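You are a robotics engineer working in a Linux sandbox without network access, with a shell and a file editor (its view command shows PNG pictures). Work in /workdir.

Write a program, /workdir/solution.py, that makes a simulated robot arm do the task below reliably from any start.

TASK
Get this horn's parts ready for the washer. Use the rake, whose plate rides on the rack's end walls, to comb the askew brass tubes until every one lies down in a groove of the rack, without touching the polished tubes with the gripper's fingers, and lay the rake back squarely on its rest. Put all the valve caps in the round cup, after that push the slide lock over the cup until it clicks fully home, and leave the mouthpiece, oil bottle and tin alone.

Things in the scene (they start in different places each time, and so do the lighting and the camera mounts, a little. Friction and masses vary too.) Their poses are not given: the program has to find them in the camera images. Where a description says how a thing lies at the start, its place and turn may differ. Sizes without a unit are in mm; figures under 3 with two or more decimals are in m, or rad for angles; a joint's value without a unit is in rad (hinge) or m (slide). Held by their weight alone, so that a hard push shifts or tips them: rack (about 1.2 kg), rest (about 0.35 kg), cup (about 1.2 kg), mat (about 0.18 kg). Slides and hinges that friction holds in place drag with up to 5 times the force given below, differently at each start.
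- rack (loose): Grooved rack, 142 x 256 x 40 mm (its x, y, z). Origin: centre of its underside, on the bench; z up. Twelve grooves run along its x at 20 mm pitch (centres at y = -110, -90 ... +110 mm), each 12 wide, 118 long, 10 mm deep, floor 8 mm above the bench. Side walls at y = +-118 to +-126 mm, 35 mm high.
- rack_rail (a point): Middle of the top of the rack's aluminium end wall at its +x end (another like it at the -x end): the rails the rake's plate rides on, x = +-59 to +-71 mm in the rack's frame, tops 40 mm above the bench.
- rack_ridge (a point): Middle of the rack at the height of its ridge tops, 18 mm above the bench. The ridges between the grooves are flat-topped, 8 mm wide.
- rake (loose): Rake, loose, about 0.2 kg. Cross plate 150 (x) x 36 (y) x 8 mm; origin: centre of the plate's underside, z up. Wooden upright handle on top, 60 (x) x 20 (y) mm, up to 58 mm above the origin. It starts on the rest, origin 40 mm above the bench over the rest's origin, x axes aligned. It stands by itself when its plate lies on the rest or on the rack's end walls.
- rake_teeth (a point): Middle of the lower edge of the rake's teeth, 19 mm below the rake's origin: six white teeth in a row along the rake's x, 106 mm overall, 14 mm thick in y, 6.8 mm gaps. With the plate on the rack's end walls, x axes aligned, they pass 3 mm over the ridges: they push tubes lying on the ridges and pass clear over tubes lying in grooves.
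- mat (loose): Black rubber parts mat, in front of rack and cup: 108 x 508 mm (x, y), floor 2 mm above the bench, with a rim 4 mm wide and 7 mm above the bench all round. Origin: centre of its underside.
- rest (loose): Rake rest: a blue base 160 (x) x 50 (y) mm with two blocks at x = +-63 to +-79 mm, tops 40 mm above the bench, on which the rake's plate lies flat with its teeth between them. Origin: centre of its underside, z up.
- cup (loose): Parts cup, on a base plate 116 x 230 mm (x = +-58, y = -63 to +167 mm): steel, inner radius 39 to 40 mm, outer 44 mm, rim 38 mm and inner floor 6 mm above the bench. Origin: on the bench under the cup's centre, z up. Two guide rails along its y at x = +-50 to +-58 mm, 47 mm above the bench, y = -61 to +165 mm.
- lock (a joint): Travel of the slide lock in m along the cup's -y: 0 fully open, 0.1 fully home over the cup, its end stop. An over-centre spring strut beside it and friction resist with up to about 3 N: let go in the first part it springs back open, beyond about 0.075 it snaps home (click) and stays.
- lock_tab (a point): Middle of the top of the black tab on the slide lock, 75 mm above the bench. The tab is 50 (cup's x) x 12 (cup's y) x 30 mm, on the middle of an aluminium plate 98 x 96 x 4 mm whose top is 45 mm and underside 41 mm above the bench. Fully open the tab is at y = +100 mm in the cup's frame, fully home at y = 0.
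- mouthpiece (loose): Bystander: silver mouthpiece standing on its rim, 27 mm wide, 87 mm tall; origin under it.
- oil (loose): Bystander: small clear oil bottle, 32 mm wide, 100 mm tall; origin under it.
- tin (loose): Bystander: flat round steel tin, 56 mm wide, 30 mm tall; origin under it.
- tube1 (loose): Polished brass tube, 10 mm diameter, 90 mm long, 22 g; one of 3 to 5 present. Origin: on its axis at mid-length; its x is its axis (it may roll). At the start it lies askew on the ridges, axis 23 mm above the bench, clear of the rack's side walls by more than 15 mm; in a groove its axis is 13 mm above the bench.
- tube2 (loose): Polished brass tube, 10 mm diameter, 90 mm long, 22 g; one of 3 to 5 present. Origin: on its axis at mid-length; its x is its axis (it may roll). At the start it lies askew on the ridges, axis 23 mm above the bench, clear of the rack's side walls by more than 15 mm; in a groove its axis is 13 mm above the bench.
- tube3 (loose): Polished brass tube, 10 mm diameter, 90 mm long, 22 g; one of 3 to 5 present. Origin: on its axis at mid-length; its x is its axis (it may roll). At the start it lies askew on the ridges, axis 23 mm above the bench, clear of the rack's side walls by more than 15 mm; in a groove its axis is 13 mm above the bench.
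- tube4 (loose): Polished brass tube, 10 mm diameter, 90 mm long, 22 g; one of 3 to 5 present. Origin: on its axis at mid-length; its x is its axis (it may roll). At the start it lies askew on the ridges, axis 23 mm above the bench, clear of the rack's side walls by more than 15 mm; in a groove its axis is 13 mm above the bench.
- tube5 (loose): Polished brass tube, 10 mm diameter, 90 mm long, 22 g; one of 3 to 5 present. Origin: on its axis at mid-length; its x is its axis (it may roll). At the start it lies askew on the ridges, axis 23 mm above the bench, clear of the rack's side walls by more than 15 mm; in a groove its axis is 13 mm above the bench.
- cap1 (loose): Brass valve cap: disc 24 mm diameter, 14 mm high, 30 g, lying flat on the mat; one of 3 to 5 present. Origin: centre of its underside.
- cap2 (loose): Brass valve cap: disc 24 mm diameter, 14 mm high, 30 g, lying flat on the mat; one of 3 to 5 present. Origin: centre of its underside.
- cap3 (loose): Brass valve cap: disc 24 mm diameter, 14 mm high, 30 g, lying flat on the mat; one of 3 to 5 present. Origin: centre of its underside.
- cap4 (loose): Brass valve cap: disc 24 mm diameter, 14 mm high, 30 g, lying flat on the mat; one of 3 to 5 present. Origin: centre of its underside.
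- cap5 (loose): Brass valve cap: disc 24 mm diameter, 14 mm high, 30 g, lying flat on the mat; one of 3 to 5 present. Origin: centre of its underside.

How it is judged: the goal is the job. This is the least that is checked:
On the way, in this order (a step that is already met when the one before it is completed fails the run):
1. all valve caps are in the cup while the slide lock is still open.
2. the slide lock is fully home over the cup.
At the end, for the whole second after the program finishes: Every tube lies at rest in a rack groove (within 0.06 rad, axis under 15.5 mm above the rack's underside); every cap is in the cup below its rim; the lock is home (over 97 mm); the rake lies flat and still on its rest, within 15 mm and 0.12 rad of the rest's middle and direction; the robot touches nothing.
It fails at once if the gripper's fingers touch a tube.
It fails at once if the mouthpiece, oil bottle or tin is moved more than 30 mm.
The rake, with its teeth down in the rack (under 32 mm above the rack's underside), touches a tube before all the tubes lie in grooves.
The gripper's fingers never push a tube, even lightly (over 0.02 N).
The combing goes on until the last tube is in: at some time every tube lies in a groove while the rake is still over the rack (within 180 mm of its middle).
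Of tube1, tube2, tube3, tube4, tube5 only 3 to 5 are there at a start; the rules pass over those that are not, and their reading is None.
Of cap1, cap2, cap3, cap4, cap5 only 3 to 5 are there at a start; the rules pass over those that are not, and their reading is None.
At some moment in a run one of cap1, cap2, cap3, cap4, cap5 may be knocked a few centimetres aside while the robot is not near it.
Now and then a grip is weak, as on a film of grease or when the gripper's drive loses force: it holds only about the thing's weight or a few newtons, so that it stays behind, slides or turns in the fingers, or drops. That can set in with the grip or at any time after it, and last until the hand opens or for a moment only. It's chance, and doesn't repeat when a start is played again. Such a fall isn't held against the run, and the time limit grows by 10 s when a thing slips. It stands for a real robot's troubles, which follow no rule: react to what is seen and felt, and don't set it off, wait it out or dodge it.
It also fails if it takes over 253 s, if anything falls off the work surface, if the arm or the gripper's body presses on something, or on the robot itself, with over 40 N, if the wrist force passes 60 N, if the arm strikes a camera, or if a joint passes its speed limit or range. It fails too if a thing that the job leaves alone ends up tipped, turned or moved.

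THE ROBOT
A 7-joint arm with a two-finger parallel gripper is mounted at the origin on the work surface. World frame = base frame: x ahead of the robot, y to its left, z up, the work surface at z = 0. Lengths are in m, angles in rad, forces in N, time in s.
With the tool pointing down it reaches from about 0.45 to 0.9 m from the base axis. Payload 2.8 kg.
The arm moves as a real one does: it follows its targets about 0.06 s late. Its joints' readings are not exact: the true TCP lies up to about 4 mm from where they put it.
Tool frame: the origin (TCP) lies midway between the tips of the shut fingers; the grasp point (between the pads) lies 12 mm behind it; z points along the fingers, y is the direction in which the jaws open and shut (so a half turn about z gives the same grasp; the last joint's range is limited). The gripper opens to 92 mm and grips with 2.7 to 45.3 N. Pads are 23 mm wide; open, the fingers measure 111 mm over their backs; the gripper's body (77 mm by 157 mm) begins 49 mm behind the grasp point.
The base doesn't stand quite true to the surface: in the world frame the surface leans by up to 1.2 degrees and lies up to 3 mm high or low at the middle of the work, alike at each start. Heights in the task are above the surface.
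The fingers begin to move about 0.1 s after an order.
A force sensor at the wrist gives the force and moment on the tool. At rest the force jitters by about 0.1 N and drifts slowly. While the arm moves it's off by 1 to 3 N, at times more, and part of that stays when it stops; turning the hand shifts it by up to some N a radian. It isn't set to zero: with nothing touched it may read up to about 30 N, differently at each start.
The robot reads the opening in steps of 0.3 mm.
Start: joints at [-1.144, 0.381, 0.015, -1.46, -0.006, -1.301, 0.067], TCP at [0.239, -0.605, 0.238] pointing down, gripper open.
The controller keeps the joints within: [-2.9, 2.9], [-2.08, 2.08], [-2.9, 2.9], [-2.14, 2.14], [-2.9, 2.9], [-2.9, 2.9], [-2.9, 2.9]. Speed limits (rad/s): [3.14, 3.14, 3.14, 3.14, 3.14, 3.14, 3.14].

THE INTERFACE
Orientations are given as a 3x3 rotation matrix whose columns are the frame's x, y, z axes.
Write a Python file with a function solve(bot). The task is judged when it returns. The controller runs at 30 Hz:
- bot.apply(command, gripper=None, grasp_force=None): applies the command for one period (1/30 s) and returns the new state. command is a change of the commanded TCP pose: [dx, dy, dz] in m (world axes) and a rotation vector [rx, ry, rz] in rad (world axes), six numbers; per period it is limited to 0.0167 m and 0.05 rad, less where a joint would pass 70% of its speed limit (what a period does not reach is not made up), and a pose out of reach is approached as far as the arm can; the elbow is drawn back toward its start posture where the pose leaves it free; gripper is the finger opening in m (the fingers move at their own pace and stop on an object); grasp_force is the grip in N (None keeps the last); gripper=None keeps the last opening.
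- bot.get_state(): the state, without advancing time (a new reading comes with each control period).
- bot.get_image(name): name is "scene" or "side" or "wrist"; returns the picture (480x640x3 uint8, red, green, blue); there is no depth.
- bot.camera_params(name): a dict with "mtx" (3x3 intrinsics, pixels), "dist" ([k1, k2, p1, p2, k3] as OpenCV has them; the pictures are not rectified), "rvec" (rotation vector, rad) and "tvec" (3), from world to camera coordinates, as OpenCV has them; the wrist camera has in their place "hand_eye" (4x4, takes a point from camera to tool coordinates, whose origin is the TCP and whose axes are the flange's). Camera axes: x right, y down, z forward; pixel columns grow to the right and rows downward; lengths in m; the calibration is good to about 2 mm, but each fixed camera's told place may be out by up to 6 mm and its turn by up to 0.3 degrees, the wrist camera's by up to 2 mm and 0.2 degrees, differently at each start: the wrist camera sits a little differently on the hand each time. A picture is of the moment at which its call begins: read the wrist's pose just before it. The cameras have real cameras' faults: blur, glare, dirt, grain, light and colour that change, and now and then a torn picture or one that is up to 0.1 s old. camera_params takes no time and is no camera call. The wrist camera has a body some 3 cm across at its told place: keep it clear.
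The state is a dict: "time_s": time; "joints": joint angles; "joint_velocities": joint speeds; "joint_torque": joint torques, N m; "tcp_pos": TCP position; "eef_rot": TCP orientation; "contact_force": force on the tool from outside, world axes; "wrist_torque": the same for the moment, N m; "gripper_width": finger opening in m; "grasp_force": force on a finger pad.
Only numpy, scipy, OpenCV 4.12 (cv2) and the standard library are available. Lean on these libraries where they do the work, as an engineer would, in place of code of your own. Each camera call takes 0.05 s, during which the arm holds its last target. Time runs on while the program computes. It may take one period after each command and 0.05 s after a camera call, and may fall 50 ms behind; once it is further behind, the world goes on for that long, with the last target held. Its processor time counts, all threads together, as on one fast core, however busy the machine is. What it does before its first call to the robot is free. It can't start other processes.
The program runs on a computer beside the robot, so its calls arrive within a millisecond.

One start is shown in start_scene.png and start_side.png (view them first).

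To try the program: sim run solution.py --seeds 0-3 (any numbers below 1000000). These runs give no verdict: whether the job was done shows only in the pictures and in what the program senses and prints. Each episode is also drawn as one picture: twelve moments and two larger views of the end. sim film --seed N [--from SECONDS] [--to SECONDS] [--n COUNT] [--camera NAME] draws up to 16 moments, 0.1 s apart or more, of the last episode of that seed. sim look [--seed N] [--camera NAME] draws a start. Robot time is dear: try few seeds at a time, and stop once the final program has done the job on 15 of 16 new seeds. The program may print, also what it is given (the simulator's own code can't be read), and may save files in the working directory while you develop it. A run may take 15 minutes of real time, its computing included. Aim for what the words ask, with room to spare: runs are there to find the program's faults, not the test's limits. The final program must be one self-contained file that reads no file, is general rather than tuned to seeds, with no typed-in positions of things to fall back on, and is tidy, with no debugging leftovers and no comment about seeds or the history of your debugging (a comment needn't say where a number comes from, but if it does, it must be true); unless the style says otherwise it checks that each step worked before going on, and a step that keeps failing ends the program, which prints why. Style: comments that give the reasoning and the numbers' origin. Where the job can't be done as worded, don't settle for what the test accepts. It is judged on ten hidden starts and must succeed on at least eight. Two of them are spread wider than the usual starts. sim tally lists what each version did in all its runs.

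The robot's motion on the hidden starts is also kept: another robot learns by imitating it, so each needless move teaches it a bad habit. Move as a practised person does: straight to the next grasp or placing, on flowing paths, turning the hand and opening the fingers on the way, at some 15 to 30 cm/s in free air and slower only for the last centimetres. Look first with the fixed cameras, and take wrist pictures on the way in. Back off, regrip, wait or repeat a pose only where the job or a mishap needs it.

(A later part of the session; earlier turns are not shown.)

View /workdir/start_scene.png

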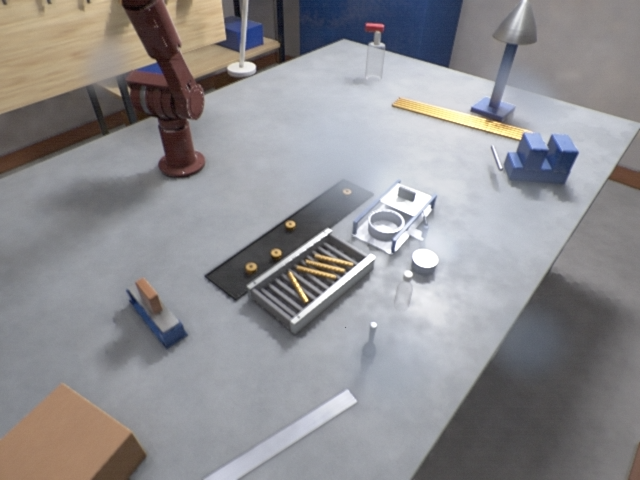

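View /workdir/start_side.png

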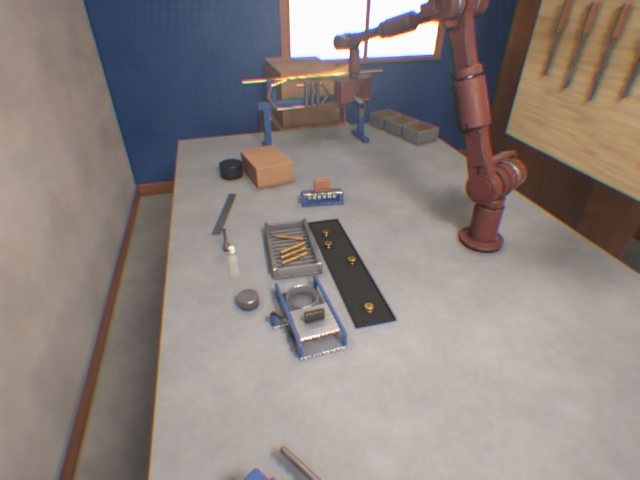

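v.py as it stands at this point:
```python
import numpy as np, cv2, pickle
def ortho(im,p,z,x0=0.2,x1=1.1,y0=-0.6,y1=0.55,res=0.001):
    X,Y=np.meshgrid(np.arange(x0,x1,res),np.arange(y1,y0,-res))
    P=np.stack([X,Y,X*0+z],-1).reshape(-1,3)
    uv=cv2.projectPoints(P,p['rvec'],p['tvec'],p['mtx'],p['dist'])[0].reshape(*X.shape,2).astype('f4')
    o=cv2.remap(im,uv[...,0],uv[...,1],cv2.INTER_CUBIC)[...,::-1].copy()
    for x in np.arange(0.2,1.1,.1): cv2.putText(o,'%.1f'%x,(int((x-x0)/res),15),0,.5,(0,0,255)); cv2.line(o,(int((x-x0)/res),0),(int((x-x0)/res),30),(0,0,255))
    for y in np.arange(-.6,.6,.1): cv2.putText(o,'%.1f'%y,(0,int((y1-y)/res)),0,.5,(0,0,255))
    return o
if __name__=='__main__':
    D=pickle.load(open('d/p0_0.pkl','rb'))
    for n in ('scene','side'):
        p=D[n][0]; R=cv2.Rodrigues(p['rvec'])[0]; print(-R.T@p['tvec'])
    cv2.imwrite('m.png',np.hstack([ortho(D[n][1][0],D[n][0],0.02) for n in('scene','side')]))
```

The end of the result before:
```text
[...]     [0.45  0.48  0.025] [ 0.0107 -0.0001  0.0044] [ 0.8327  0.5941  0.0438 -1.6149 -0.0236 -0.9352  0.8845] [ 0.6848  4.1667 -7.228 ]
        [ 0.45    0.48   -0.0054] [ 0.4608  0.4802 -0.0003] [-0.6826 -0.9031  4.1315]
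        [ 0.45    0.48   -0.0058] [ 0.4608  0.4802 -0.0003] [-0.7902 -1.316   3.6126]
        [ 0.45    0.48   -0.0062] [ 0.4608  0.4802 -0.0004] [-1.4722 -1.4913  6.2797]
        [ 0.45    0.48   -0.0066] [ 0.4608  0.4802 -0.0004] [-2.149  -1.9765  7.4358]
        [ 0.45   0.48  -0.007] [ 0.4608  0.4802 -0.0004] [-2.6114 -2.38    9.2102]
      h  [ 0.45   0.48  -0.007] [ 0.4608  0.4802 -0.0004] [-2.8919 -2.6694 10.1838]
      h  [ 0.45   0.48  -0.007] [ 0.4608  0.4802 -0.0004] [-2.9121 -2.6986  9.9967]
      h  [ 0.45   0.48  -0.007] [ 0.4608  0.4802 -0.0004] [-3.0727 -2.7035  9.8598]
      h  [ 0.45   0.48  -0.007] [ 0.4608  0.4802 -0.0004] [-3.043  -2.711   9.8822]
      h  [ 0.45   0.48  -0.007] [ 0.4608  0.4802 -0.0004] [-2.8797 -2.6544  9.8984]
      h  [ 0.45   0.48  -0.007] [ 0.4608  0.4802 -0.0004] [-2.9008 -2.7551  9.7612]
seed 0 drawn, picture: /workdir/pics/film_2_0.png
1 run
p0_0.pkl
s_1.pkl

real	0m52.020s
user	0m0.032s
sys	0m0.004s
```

```bash
cd /workdir; python3 -c "
import cv2,numpy as np,pickle
D=pickle.load(open('d/s_1.pkl','rb'))
im=[w[1][...,::-1] for w in D['w']]+[D['scene'][1][0][...,::-1]]
cv2.imwrite('m.png',np.vstack([np.hstack(im[i:i+3]) for i in (0,3,6)]))"
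```

View /workdir/m.png

View /workdir/pics/film_2_0.png

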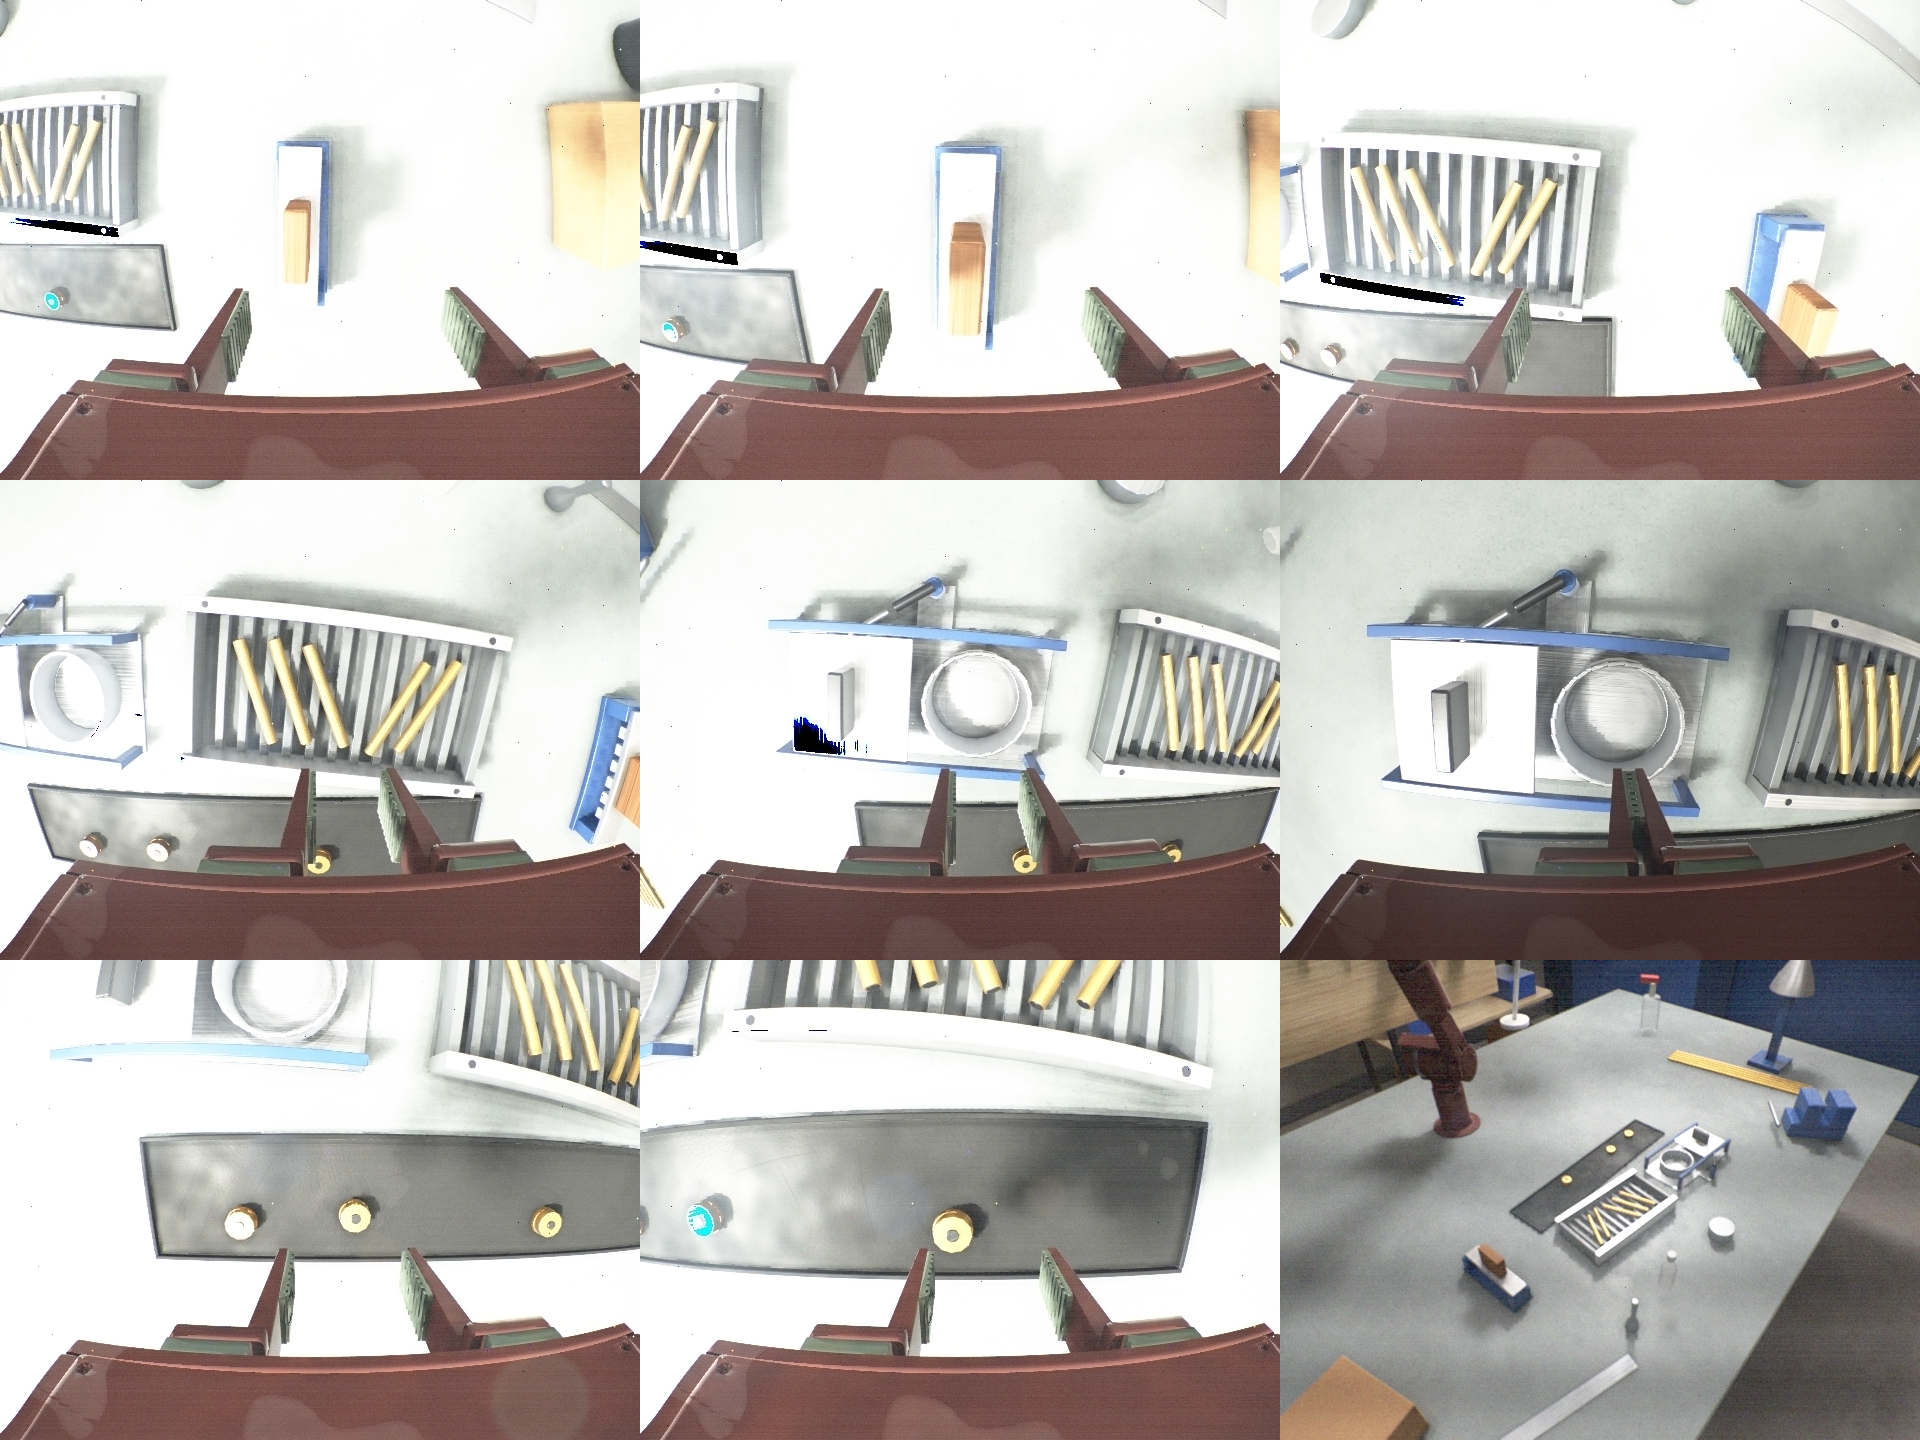

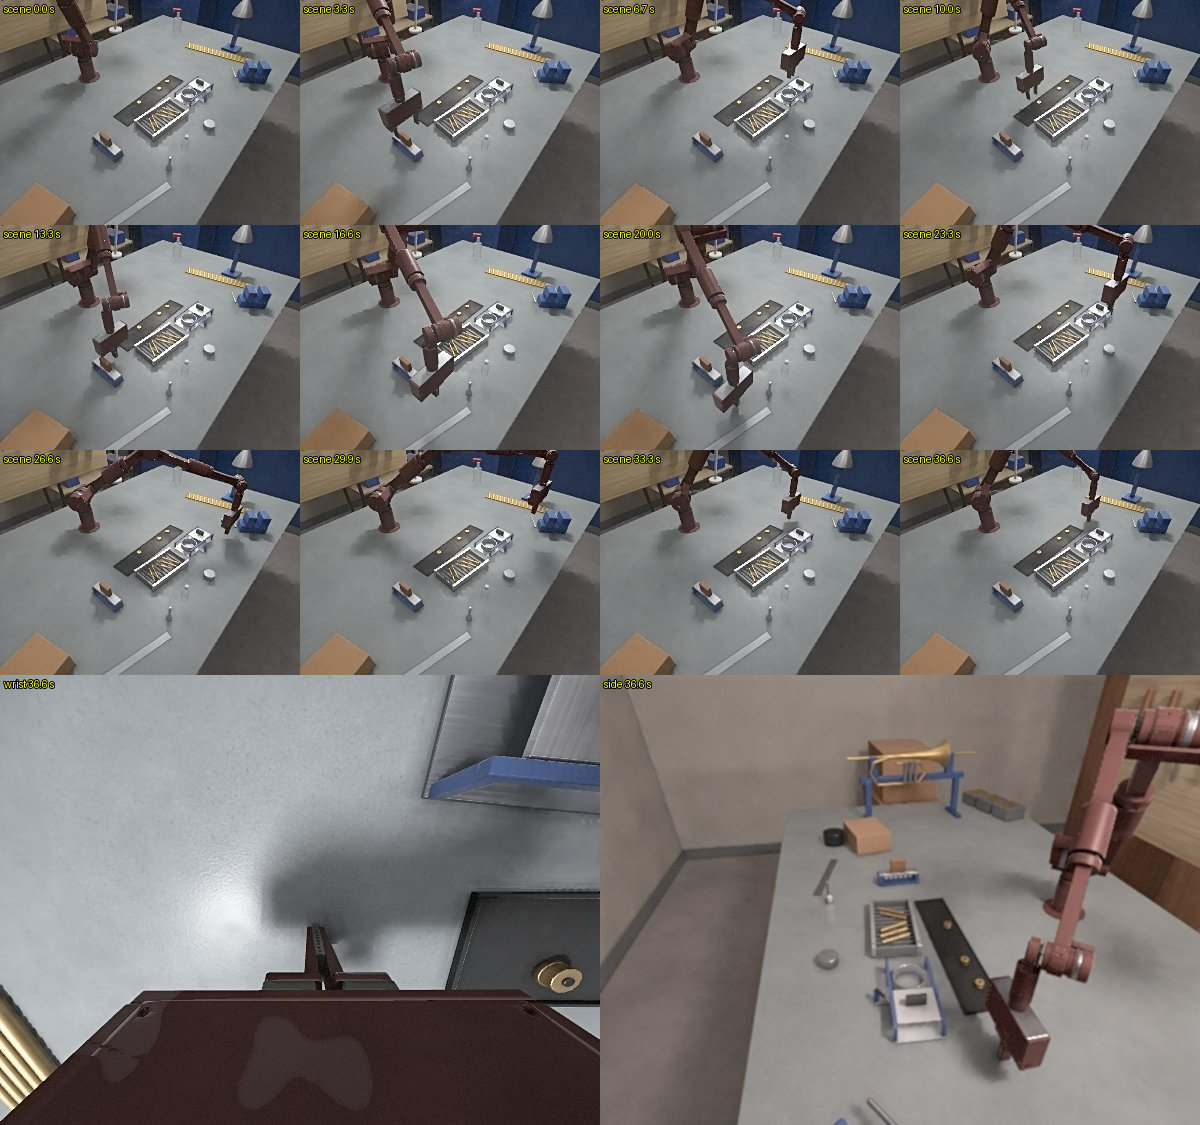

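```bash
cd /workdir; mkdir -p f; cat > probe0.py <<'E'
import numpy as np, pickle, os
def solve(bot):
    D={}
    for n in ('scene','side'):
        D[n]=(bot.camera_params(n),[bot.get_image(n) for _ in range(2)])
    pickle.dump(D,open('/workdir/f/%d.pkl'%int(abs(D['scene'][0]['tvec'][0])*1e7),'wb'))
E
time sim run probe0.py --seeds 1-20 | tail -3; ls f | wc -l
python3 -c "
from v import *
import glob
o=[]
for f in sorted(glob.glob('f/*')):
    D=pickle.load(open(f,'rb')); o.append(ortho(D['scene'][1][0],D['scene'][0],.03,.3,.95,-.5,.55,.002))
o+= [o[0]*0]
cv2.imwrite('m.png',np.vstack([np.hstack(o[i:i+7]) for i in (0,7,14)]))
o=[]
for f in sorted(glob.glob('f/*')):
    D=pickle.load(open(f,'rb')); o.append(ortho(D['side'][1][0],D['side'][0],.03,.3,.95,-.5,.55,.002))
o+= [o[0]*0]
cv2.imwrite('m2.png',np.vstack([np.hstack(o[i:i+7]) for i in (0,7,14)]))
"
```

View /workdir/m.png

View /workdir/m2.png

```text
seed 20: ran (1.5 s)
  peaks (forces smoothed over 0.04 s; joint_speed as a share of its limit): {'wrist_N': 0.01, 'joint_speed': 0.0}
20 run
20

real	0m33.817s
user	0m0.032s
sys	0m0.013s
```

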